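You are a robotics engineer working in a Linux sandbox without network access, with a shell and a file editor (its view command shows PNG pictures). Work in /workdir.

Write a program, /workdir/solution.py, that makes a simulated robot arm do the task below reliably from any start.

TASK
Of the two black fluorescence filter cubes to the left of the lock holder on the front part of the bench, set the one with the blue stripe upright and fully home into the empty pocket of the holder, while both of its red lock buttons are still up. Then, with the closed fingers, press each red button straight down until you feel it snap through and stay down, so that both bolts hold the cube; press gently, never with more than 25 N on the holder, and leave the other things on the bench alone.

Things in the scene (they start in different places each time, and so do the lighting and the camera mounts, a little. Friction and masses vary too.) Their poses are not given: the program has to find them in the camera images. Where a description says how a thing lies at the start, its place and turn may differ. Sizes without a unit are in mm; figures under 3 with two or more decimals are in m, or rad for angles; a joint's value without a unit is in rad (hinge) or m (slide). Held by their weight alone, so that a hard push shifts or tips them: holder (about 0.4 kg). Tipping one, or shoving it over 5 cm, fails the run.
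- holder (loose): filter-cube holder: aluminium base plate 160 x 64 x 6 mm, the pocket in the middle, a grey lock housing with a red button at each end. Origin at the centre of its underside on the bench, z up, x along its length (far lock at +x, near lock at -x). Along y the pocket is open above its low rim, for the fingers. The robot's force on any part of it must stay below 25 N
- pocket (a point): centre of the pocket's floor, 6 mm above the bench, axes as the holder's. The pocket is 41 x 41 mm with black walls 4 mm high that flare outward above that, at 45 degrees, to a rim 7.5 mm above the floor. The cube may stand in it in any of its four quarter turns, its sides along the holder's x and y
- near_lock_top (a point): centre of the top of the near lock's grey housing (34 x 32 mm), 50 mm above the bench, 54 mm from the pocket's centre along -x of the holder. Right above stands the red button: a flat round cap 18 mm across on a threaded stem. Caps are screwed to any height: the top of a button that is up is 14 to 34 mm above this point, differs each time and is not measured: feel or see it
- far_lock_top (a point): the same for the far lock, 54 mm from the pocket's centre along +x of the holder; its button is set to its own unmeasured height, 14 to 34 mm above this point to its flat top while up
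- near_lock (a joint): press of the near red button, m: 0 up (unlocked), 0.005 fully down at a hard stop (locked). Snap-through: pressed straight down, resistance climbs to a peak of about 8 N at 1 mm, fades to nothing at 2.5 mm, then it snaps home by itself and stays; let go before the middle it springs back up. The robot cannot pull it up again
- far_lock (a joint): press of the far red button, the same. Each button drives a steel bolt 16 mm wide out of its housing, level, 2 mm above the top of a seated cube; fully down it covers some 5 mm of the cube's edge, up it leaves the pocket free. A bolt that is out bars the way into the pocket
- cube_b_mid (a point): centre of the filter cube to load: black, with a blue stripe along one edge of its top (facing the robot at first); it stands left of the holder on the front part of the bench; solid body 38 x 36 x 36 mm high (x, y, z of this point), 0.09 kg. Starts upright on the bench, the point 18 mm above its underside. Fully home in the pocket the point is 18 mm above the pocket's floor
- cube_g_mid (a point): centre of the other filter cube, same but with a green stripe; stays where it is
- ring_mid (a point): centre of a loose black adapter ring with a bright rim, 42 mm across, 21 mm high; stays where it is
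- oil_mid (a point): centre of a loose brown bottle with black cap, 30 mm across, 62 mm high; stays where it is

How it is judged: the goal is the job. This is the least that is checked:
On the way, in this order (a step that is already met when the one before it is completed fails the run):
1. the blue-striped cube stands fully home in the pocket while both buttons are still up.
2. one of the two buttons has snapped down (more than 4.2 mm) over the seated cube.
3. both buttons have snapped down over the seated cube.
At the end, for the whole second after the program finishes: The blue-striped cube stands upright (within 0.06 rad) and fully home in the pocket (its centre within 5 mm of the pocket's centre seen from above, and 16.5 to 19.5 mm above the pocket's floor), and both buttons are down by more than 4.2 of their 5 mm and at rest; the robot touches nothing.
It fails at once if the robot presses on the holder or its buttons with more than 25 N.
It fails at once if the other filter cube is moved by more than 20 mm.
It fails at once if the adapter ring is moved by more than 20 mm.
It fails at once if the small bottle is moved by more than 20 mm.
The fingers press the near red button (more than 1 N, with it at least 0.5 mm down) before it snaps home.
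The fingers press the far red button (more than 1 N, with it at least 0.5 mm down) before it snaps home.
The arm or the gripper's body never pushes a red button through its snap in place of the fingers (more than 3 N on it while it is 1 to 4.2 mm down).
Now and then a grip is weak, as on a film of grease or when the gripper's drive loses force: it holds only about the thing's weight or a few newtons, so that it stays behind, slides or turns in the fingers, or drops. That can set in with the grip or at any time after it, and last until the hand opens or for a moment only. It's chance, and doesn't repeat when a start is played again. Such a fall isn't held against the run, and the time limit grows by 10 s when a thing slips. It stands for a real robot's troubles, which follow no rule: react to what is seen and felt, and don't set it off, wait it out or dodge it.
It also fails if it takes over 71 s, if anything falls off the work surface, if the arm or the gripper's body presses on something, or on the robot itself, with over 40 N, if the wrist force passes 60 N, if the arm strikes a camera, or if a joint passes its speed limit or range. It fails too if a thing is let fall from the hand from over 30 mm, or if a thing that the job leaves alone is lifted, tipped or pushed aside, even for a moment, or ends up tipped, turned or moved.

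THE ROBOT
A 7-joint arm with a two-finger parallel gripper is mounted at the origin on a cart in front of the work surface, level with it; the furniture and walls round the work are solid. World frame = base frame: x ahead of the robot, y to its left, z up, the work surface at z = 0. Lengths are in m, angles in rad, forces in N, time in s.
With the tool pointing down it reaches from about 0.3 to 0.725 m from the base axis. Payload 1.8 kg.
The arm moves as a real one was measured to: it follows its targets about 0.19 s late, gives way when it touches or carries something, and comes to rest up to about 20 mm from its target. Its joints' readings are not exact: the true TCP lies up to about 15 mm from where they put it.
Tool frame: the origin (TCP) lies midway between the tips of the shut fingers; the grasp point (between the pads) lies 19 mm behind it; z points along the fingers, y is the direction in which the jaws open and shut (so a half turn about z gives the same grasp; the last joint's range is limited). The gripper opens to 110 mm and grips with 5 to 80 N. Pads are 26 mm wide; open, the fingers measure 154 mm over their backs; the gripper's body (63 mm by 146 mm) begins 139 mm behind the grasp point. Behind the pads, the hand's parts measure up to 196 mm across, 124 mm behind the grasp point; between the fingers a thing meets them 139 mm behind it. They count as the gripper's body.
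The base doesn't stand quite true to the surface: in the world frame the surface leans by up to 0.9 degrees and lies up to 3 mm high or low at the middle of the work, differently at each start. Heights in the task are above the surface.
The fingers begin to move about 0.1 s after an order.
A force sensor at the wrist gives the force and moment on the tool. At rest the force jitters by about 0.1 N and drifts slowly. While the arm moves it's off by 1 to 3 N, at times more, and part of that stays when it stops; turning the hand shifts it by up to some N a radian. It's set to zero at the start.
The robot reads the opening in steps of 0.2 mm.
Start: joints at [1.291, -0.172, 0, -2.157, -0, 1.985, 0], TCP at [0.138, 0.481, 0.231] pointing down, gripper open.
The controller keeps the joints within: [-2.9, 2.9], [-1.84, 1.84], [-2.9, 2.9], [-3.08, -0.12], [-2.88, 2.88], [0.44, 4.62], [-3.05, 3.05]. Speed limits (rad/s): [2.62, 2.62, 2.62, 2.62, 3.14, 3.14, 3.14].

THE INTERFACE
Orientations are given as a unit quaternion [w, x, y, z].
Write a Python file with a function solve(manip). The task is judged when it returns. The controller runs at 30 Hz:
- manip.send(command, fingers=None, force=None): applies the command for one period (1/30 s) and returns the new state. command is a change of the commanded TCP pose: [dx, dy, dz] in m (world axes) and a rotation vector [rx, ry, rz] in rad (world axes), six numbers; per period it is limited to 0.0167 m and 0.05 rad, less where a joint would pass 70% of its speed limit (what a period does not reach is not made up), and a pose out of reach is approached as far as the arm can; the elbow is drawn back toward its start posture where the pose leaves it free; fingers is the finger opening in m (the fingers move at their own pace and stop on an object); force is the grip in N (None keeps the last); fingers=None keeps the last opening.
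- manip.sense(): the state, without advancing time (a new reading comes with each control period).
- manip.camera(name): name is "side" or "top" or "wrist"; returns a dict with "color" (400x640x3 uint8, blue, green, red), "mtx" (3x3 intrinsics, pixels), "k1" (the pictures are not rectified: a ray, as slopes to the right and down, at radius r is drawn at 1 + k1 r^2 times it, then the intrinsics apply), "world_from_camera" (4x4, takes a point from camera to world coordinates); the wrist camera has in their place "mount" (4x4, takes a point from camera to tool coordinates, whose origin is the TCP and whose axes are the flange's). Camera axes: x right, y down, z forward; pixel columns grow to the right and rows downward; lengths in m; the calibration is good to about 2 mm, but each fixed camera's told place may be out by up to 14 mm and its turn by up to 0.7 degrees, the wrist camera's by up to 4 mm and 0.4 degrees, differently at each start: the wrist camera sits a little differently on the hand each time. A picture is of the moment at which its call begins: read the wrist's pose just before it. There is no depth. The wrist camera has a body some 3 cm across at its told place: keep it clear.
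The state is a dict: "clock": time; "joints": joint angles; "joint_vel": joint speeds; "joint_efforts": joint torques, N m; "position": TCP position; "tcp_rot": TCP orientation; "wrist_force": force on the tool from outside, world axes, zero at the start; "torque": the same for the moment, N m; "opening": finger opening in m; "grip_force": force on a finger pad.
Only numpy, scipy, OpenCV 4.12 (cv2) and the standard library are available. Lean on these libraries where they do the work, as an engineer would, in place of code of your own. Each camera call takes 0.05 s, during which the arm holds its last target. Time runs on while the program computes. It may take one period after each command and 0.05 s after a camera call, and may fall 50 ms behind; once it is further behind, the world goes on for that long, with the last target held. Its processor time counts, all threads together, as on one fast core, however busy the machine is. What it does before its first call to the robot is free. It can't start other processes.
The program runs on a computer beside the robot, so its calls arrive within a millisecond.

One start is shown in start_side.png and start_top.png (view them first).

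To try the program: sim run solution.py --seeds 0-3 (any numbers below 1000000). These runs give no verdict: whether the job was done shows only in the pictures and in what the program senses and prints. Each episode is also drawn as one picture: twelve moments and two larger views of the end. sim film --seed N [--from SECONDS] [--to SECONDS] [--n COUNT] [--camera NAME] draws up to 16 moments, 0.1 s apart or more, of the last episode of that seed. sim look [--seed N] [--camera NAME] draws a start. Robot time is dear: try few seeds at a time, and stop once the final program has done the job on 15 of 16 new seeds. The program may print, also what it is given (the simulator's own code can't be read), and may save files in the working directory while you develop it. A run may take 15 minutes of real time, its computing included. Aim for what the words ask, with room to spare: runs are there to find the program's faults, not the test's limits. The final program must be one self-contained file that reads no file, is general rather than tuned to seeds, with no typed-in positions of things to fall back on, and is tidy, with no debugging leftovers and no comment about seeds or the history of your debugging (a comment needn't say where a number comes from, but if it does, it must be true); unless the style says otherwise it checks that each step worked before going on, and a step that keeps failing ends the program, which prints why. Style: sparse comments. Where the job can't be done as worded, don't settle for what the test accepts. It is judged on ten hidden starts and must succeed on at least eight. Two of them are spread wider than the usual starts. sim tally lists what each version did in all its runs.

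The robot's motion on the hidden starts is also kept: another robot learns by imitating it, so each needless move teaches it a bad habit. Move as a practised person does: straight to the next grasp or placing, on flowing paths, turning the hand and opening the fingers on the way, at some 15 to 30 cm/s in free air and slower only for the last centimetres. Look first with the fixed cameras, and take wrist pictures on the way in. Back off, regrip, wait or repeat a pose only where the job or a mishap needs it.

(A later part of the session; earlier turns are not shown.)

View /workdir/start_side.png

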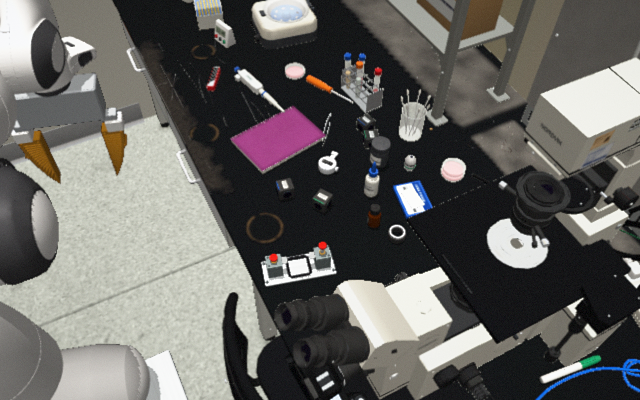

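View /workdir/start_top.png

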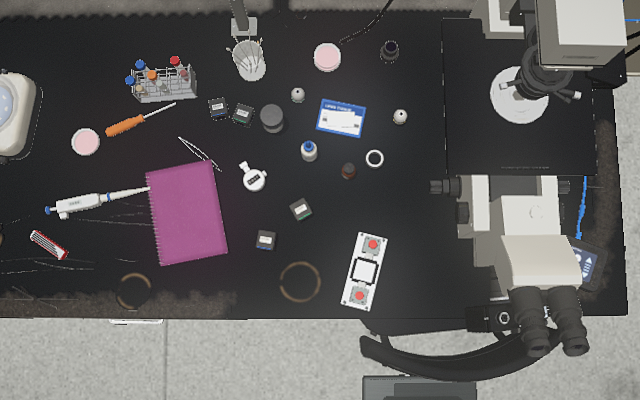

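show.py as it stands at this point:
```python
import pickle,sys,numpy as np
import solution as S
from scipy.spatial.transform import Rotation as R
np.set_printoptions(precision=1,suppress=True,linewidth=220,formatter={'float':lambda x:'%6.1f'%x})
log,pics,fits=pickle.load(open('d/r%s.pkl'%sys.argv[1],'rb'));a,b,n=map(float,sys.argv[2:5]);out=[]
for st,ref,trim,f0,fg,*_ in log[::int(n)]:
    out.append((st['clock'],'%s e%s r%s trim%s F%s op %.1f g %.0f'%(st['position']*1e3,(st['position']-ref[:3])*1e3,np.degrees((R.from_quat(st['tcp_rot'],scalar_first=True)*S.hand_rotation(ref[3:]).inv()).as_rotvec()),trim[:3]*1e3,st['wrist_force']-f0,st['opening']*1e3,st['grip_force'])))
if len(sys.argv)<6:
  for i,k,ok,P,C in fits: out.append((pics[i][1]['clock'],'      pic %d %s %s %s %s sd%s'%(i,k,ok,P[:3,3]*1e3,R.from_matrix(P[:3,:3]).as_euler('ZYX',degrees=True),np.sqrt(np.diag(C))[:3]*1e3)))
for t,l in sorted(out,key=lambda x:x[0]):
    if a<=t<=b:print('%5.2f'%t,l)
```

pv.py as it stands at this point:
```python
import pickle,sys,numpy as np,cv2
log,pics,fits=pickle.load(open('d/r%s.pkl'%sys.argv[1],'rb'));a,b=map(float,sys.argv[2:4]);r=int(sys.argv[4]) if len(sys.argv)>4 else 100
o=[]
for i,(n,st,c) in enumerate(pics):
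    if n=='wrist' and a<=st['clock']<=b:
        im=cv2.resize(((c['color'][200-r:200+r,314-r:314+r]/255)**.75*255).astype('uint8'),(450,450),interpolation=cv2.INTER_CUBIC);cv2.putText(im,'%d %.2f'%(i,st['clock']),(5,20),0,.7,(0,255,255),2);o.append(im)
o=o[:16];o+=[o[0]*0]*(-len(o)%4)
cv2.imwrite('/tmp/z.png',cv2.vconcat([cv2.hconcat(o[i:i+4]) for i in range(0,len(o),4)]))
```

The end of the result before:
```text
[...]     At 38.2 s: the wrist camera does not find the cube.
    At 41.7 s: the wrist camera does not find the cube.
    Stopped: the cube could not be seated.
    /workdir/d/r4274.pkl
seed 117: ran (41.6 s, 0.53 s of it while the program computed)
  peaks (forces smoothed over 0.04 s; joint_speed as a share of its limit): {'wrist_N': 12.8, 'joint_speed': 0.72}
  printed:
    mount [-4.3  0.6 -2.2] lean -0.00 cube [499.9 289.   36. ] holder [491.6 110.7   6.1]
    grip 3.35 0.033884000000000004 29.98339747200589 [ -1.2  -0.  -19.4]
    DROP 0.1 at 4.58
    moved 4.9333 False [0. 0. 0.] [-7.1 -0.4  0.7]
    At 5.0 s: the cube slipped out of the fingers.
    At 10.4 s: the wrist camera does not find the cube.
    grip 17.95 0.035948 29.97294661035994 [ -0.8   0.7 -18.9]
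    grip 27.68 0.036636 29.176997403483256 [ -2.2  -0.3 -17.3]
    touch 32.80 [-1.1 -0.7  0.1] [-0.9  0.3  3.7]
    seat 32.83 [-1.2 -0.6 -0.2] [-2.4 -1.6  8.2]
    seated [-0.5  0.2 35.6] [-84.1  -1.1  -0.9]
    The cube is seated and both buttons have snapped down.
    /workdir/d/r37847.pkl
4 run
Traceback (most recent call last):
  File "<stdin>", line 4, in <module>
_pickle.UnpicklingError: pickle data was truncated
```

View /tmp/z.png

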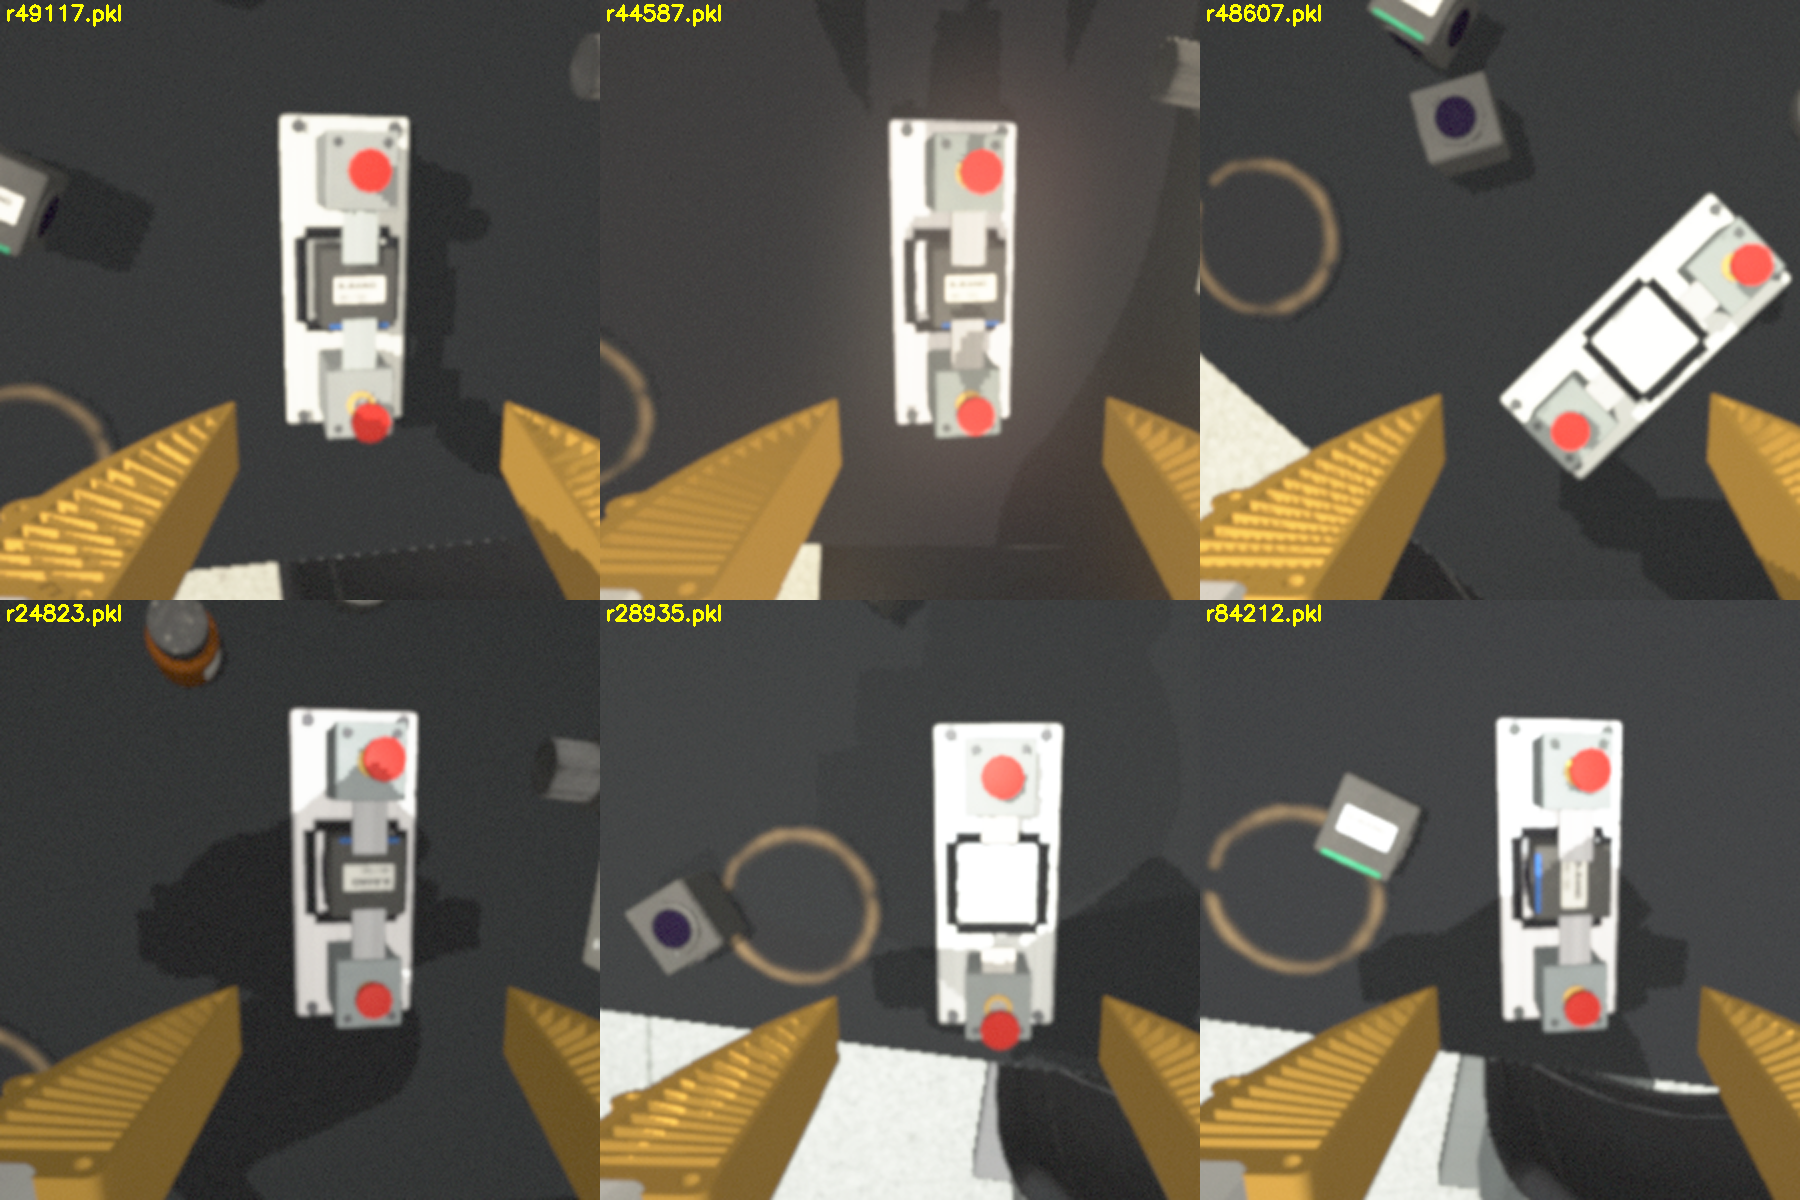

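```bash
cd /workdir; python3 show.py 48607 5 13 10 | cut -c1-150|grep -v Holder; python3 pv.py 48607 5.2 13 200; cp /tmp/z.png /tmp/z1.png; python3 show.py 28935 22.5 31 10| cut -c1-150|grep -v Holder;  python3 pv.py 28935 24.2 30.6 110
```

View /tmp/z1.png

View /tmp/z.png

```text
 5.12 [ 565.4  175.6   99.6] e[   2.7   -0.2    1.0] r[  -0.0   -0.2   -0.4] trim[  -2.5   -0.5    5.0] F[   0.0   -0.7    1.1] op 33.0 g 0
 5.45 [ 562.8  150.2  101.0] e[   0.8    2.4   -1.3] r[  -0.1    0.6   -0.1] trim[  -3.6   -0.6    4.9] F[  -0.7    0.7   -0.5] op 52.5 g 0
 5.62       pic 15 Cube False [ 583.0  298.2   41.8] [  42.4    0.0    0.0] sd[  15.0   15.0    3.0]
 5.83 [ 559.3  148.4  113.0] e[  -1.2    1.6    1.4] r[   0.3   -0.1    0.1] trim[  -2.9   -0.7    4.8] F[   0.5    0.1   -0.2] op 70.2 g 0
 6.17 [ 532.0  165.3  148.5] e[   2.3    3.8   -1.7] r[   0.2    0.4    0.1] trim[  -2.9   -1.5    5.6] F[  -0.1    0.8    0.6] op 99.9 g 0
 6.50 [ 493.3  179.4  197.1] e[  -0.1    0.5    1.7] r[   0.3   -0.1    0.1] trim[  -3.4   -2.3    5.5] F[  -1.2    0.4    0.4] op 99.9 g 0
 6.77       pic 16 ToppledCube False [ 708.1  155.4   41.8] [  15.0    0.0    0.0] sd[   5.0    5.0    3.0]
 7.06 [ 487.1  180.2  201.3] e[  -9.5   -0.1    3.0] r[  -0.1   -0.6   -0.8] trim[  -2.6   -2.3    4.7] F[   0.1    0.3    0.4] op 99.9 g 0
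 7.09       pic 17 ToppledCube False [ 708.1  155.4   41.8] [  15.0    0.0    0.0] sd[   5.0    5.0    3.0]
 7.41       pic 18 ToppledCube False [ 708.1  155.4   41.8] [  15.0    0.0    0.0] sd[   5.1    5.1    3.1]
 7.49 [ 568.2  165.6  173.9] e[ -18.4   -4.1   14.2] r[   0.5   -1.3   -1.6] trim[  -0.5   -2.0    3.3] F[   0.5   -1.0    1.6] op 56.1 g 0
 7.72       pic 19 ToppledCube False [ 708.1  155.4   41.8] [  15.0    0.0    0.0] sd[   5.4    5.4    3.2]
 7.88 [ 668.7  156.5  126.8] e[ -11.8   -2.2    7.2] r[  -0.0   -1.5   -1.6] trim[   5.2   -1.1    0.6] F[   1.8    0.4    0.9] op 56.1 g 0
 8.04       pic 20 ToppledCube False [ 708.1  155.4   41.8] [  15.0    0.0    0.0] sd[   5.5    5.5    3.2]
 8.26 [ 706.1  155.5  106.8] e[  -2.0    0.1   -1.0] r[  -0.2   -0.7   -0.7] trim[   8.4   -0.6   -0.1] F[   0.5    0.4   -0.5] op 56.1 g 0
 8.36       pic 21 ToppledCube False [ 708.1  155.4   41.8] [  15.0    0.0    0.0] sd[   5.5    5.5    3.2]
 8.64 [ 705.2  157.4  108.9] e[  -2.9    1.9    1.1] r[   0.2   -0.4   -0.6] trim[   9.2   -1.0   -0.4] F[  -0.4    0.5    0.0] op 56.1 g 0
 8.68       pic 22 ToppledCube False [ 708.1  155.4   41.8] [  15.0    0.0    0.0] sd[   5.5    5.5    3.2]
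 8.99       pic 23 ToppledCube False [ 708.1  155.4   41.8] [  15.0    0.0    0.0] sd[   5.5    5.5    3.2]
 9.07 [ 705.5  156.1  109.7] e[  -2.5    0.7    2.0] r[   0.0   -0.4   -0.3] trim[  10.4   -1.4   -1.1] F[  -0.5    0.1   -0.1] op 56.1 g 0
 9.41 [ 706.1  155.9  112.7] e[  -2.0    0.5    0.3] r[   0.0   -0.3   -0.2] trim[  11.2   -1.7   -1.7] F[  -0.3    0.5   -0.2] op 56.1 g 0
 9.79 [ 706.4  156.3  120.7] e[   1.1    0.4   -0.4] r[   0.0   -0.3   -0.1] trim[  11.6   -2.0   -1.8] F[  -2.6   12.2   -2.0] op 81.9 g 12
10.12 [ 681.3  165.8  157.6] e[   7.6    4.1   -1.9] r[   0.2   -0.3    0.0] trim[  11.1   -2.4   -1.6] F[   0.1    0.7   -0.4] op 99.9 g 0
10.46 [ 643.5  168.9  200.5] e[   1.8    1.3    2.2] r[   0.1   -0.2   -0.1] trim[   9.2   -2.8   -2.0] F[  -0.9    1.2    0.6] op 99.9 g 0
10.69       pic 25 ToppledCube False [ 715.4  148.7   41.8] [  52.5    0.0    0.0] sd[   5.0    5.0    3.0]
10.98 [ 638.0  168.8  201.9] e[  -6.0    2.0    6.5] r[   0.1    0.0   -3.2] trim[   9.4   -3.2   -2.9] F[  -0.4    0.5    0.7] op 99.9 g 0
11.02       pic 26 ToppledCube False [ 715.4  148.7   41.8] [  52.5    0.0    0.0] sd[   5.0    5.0    3.0]
11.33       pic 27 ToppledCube False [ 715.4  148.7   41.8] [  52.5    0.0    0.0] sd[   5.0    5.0    3.0]
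11.42 [ 674.2  155.7  153.0] e[ -18.2    1.1   17.1] r[   0.3    0.2   -6.2] trim[  14.0   -4.1   -7.5] F[  -1.0    1.5    1.4] op 56.1 g 0
11.65       pic 28 ToppledCube False [ 715.4  148.7   41.8] [  52.5    0.0    0.0] sd[   5.1    5.1    3.1]
11.80 [ 717.8  145.6   96.1] e[   2.3   -3.1  -11.7] r[   0.4    0.5   -0.2] trim[  17.0   -3.7   -8.9] F[   1.4    0.1   -1.9] op 56.1 g 0
11.97       pic 29 ToppledCube False [ 715.4  148.7   41.8] [  52.5    0.0    0.0] sd[   5.1    5.1    3.1]
12.18 [ 717.6  148.2  105.9] e[   2.2   -0.6   -1.9] r[   0.5    0.1    0.1] trim[  15.7   -3.4   -7.3] F[  -0.3    0.9   -0.1] op 56.1 g 0
12.28       pic 30 ToppledCube False [ 715.4  148.7   41.8] [  52.5    0.0    0.0] sd[   5.1    5.1    3.1]
12.57 [ 716.8  148.1  105.0] e[   1.4   -0.6   -2.7] r[   0.5    0.2    0.1] trim[  15.2   -3.1   -6.3] F[  -0.4    0.5   -0.0] op 56.1 g 0
12.60       pic 31 ToppledCube False [ 715.4  148.7   41.8] [  52.5    0.0    0.0] sd[   5.1    5.1    3.1]
12.95 [ 717.0  149.2  107.0] e[   1.5    0.4   -3.1] r[   0.5    0.1    0.2] trim[  14.6   -3.1   -5.2] F[  -0.4    0.4   -0.4] op 56.1 g 0
22.57 [ 565.4  393.1  115.3] e[  -0.4   -1.2   -1.0] r[   1.4    3.1    7.9] trim[  19.0    4.0    3.0] F[  -0.5   -1.4    1.7] op 61.9 g 0
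22.91 [ 562.8  388.3  115.5] e[  -3.1   -5.9   -0.7] r[   2.9    1.2    6.3] trim[  19.4    4.5    3.2] F[   0.1   -0.7    1.4] op 61.9 g 0
23.24 [ 562.0  388.9  119.5] e[  -3.8   -5.3    3.2] r[   4.2    1.0    5.9] trim[  19.7    5.2    3.2] F[   1.3   -0.7    2.2] op 61.9 g 0
23.51       pic 46 Cube True [ 574.3  391.1   41.5] [-111.5   -0.0    0.2] sd[   0.6    0.1    2.1]
23.62 [ 567.2  392.4  116.6] e[   1.4   -1.8    0.4] r[   3.6    1.2    5.6] trim[  19.5    6.6    3.1] F[   1.2    0.0    1.8] op 61.9 g 0
23.82       pic 47 Cube True [ 574.2  391.2   41.6] [-111.3   -0.0    0.2] sd[   0.5    0.1    1.7]
24.01 [ 573.4  391.8  108.2] e[   3.2   -0.8   -3.5] r[   4.0   -0.4    9.1] trim[  18.7    6.7    3.4] F[   0.1   -0.2    1.1] op 56.1 g 0
24.14       pic 48 Cube True [ 573.8  391.9   42.2] [-111.2   -0.0    0.4] sd[   0.4    0.2    1.4]
24.39 [ 573.8  390.4  108.0] e[  -0.2   -1.0    0.5] r[   3.4   -0.6    6.7] trim[  18.3    7.2    3.8] F[  -0.3   -0.1    0.4] op 56.1 g 0
24.46       pic 49 Cube True [ 573.7  392.0   42.0] [-111.2   -0.0    0.5] sd[   0.4    0.2    1.3]
24.77 [ 577.7  392.4   76.7] e[   4.0    0.4    2.9] r[   3.3   -1.0    6.6] trim[  18.4    7.6    2.5] F[   1.2    0.8    1.5] op 56.1 g 0
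24.77       pic 50 Cube True [ 573.0  392.6   41.9] [-111.2   -0.1    0.6] sd[   0.4    0.2    1.1]
25.09       pic 51 Cube True [ 572.2  393.3   41.6] [-111.1   -0.1    0.9] sd[   0.4    0.2    1.0]
25.21 [ 572.0  390.1   28.4] e[  -1.1   -2.4    2.3] r[   2.5   -0.1    6.6] trim[  18.0    8.6    2.3] F[   0.1    0.2   -0.4] op 56.1 g 0
25.54 [ 570.9  391.8   23.4] e[  -1.2   -1.5    0.8] r[   2.5   -0.0    6.6] trim[  18.3    9.4    1.8] F[   0.1    0.0   -0.3] op 36.3 g 30
25.54       pic 52 Cube True [ 571.4  390.8   40.5] [-106.7   -0.1    1.0] sd[   0.4    0.2    0.9]
25.86       pic 53 Cube True [ 573.5  392.6   47.1] [-106.5    0.3    1.3] sd[   0.1    0.1    0.1]
25.98 [ 572.8  394.5   46.3] e[   0.6    1.2   -5.9] r[   3.0   -0.5    6.7] trim[  18.5    9.6    2.3] F[  -0.5    0.2   -1.4] op 36.3 g 30
26.18       pic 54 Cube True [ 569.8  392.9  100.7] [-106.3    0.9    1.0] sd[   0.1    0.1    0.1]
26.36 [ 556.8  387.6  100.2] e[   3.5    4.6    0.9] r[   3.3    0.1    5.3] trim[  18.3    8.8    3.1] F[   1.1    1.3    0.8] op 36.3 g 30
26.49       pic 55 Cube True [ 540.3  374.3  116.6] [ -98.2    0.5    0.1] sd[   0.1    0.1    0.1]
26.74 [ 507.3  337.9   98.2] e[   3.9    3.8   -1.2] r[   2.8    2.0    5.8] trim[  16.6    7.1    3.4] F[   0.2    0.1   -0.8] op 36.3 g 30
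26.81       pic 56 Cube True [ 501.8  325.6  116.5] [ -86.2    0.2   -0.3] sd[   0.1    0.1    0.1]
27.12 [ 484.0  270.4   99.9] e[  -1.6    2.6    0.5] r[   2.3    2.3    5.2] trim[  16.0    5.9    3.2] F[   0.3   -0.6   -0.4] op 36.3 g 30
27.12       pic 57 Cube True [ 485.1  269.8  116.9] [ -78.6    0.1   -0.1] sd[   0.1    0.1    0.1]
27.44       pic 58 Cube True [ 485.3  243.1  116.8] [ -77.9   -0.0    0.1] sd[   0.1    0.1    0.1]
27.56 [ 483.7  243.2   97.3] e[  -4.2    0.1    0.0] r[   2.1    2.1    5.5] trim[  17.3    5.5    3.1] F[   0.1    0.6    0.7] op 36.3 g 30
27.76       pic 59 Cube True [ 486.3  242.7  104.4] [ -77.7   -0.1    0.3] sd[   0.1    0.1    0.1]
27.94 [ 483.8  242.1   78.2] e[  -4.3   -0.6   -1.3] r[   1.9    2.2    5.5] trim[  18.7    5.5    2.5] F[  -0.5   -0.3   -1.3] op 36.3 g 30
28.07       pic 60 Cube True [ 486.5  242.2   94.8] [ -77.7   -0.2    0.3] sd[   0.1    0.1    0.1]
28.32 [ 486.6  242.0   60.5] e[  -1.4   -0.9    4.4] r[   1.9    1.8    5.5] trim[  19.8    5.6    2.0] F[   0.1   -0.2    0.0] op 36.3 g 30
28.39       pic 61 Cube True [ 487.5  241.0   69.3] [ -77.5   -0.4    0.3] sd[   0.1    0.1    0.1]
28.71 [ 487.1  241.1   41.3] e[  -0.6   -2.4   -0.4] r[   1.7    1.8    5.6] trim[  20.0    6.5    2.2] F[  -0.0   -0.1   -0.7] op 36.3 g 30
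28.71       pic 62 Cube True [ 488.0  240.6   58.3] [ -77.4   -0.5    0.3] sd[   0.1    0.1    0.1]
29.02       pic 63 Cube True [ 487.6  241.4   58.3] [ -77.3   -0.5    0.3] sd[   0.1    0.1    0.1]
29.14 [ 486.6  241.9   41.3] e[  -0.8   -1.7   -0.1] r[   1.7    1.8    5.6] trim[  20.0    7.4    2.2] F[  -0.2   -0.0   -0.6] op 36.3 g 30
29.34       pic 64 Cube True [ 487.3  241.8   58.2] [ -77.3   -0.5    0.3] sd[   0.1    0.1    0.1]
29.52 [ 485.9  242.3   39.7] e[  -1.3   -1.4    2.3] r[   1.7    1.9    5.6] trim[  20.0    8.0    2.2] F[   0.2   -0.1   -0.9] op 36.3 g 30
29.86 [ 485.4  242.2   32.8] e[  -1.9   -1.5    0.4] r[   1.6    1.9    5.6] trim[  20.0    8.5    1.6] F[   0.1    0.1   -1.0] op 36.3 g 30
30.19 [ 485.6  242.6   29.6] e[  -1.6   -1.1    1.9] r[   1.7    1.8    5.7] trim[  20.0    8.9    1.2] F[  -0.1    0.1   -0.2] op 36.3 g 30
30.52 [ 480.9  243.1   28.1] e[  -4.8    0.3    0.1] r[   1.7    1.7    5.3] trim[  20.0    8.8    1.1] F[  -0.3    0.6   -1.1] op 51.4 g 0
30.59       pic 65 Cube True [ 486.9  242.5   44.5] [ -77.4   -1.2    0.1] sd[   0.6    0.1    1.3]
30.91 [ 481.9  244.8   59.3] e[  -3.8    2.1   -6.8] r[   2.0    2.4    5.9] trim[  20.0    9.3    1.3] F[  -0.5   -0.4   -1.8] op 51.9 g 0
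```

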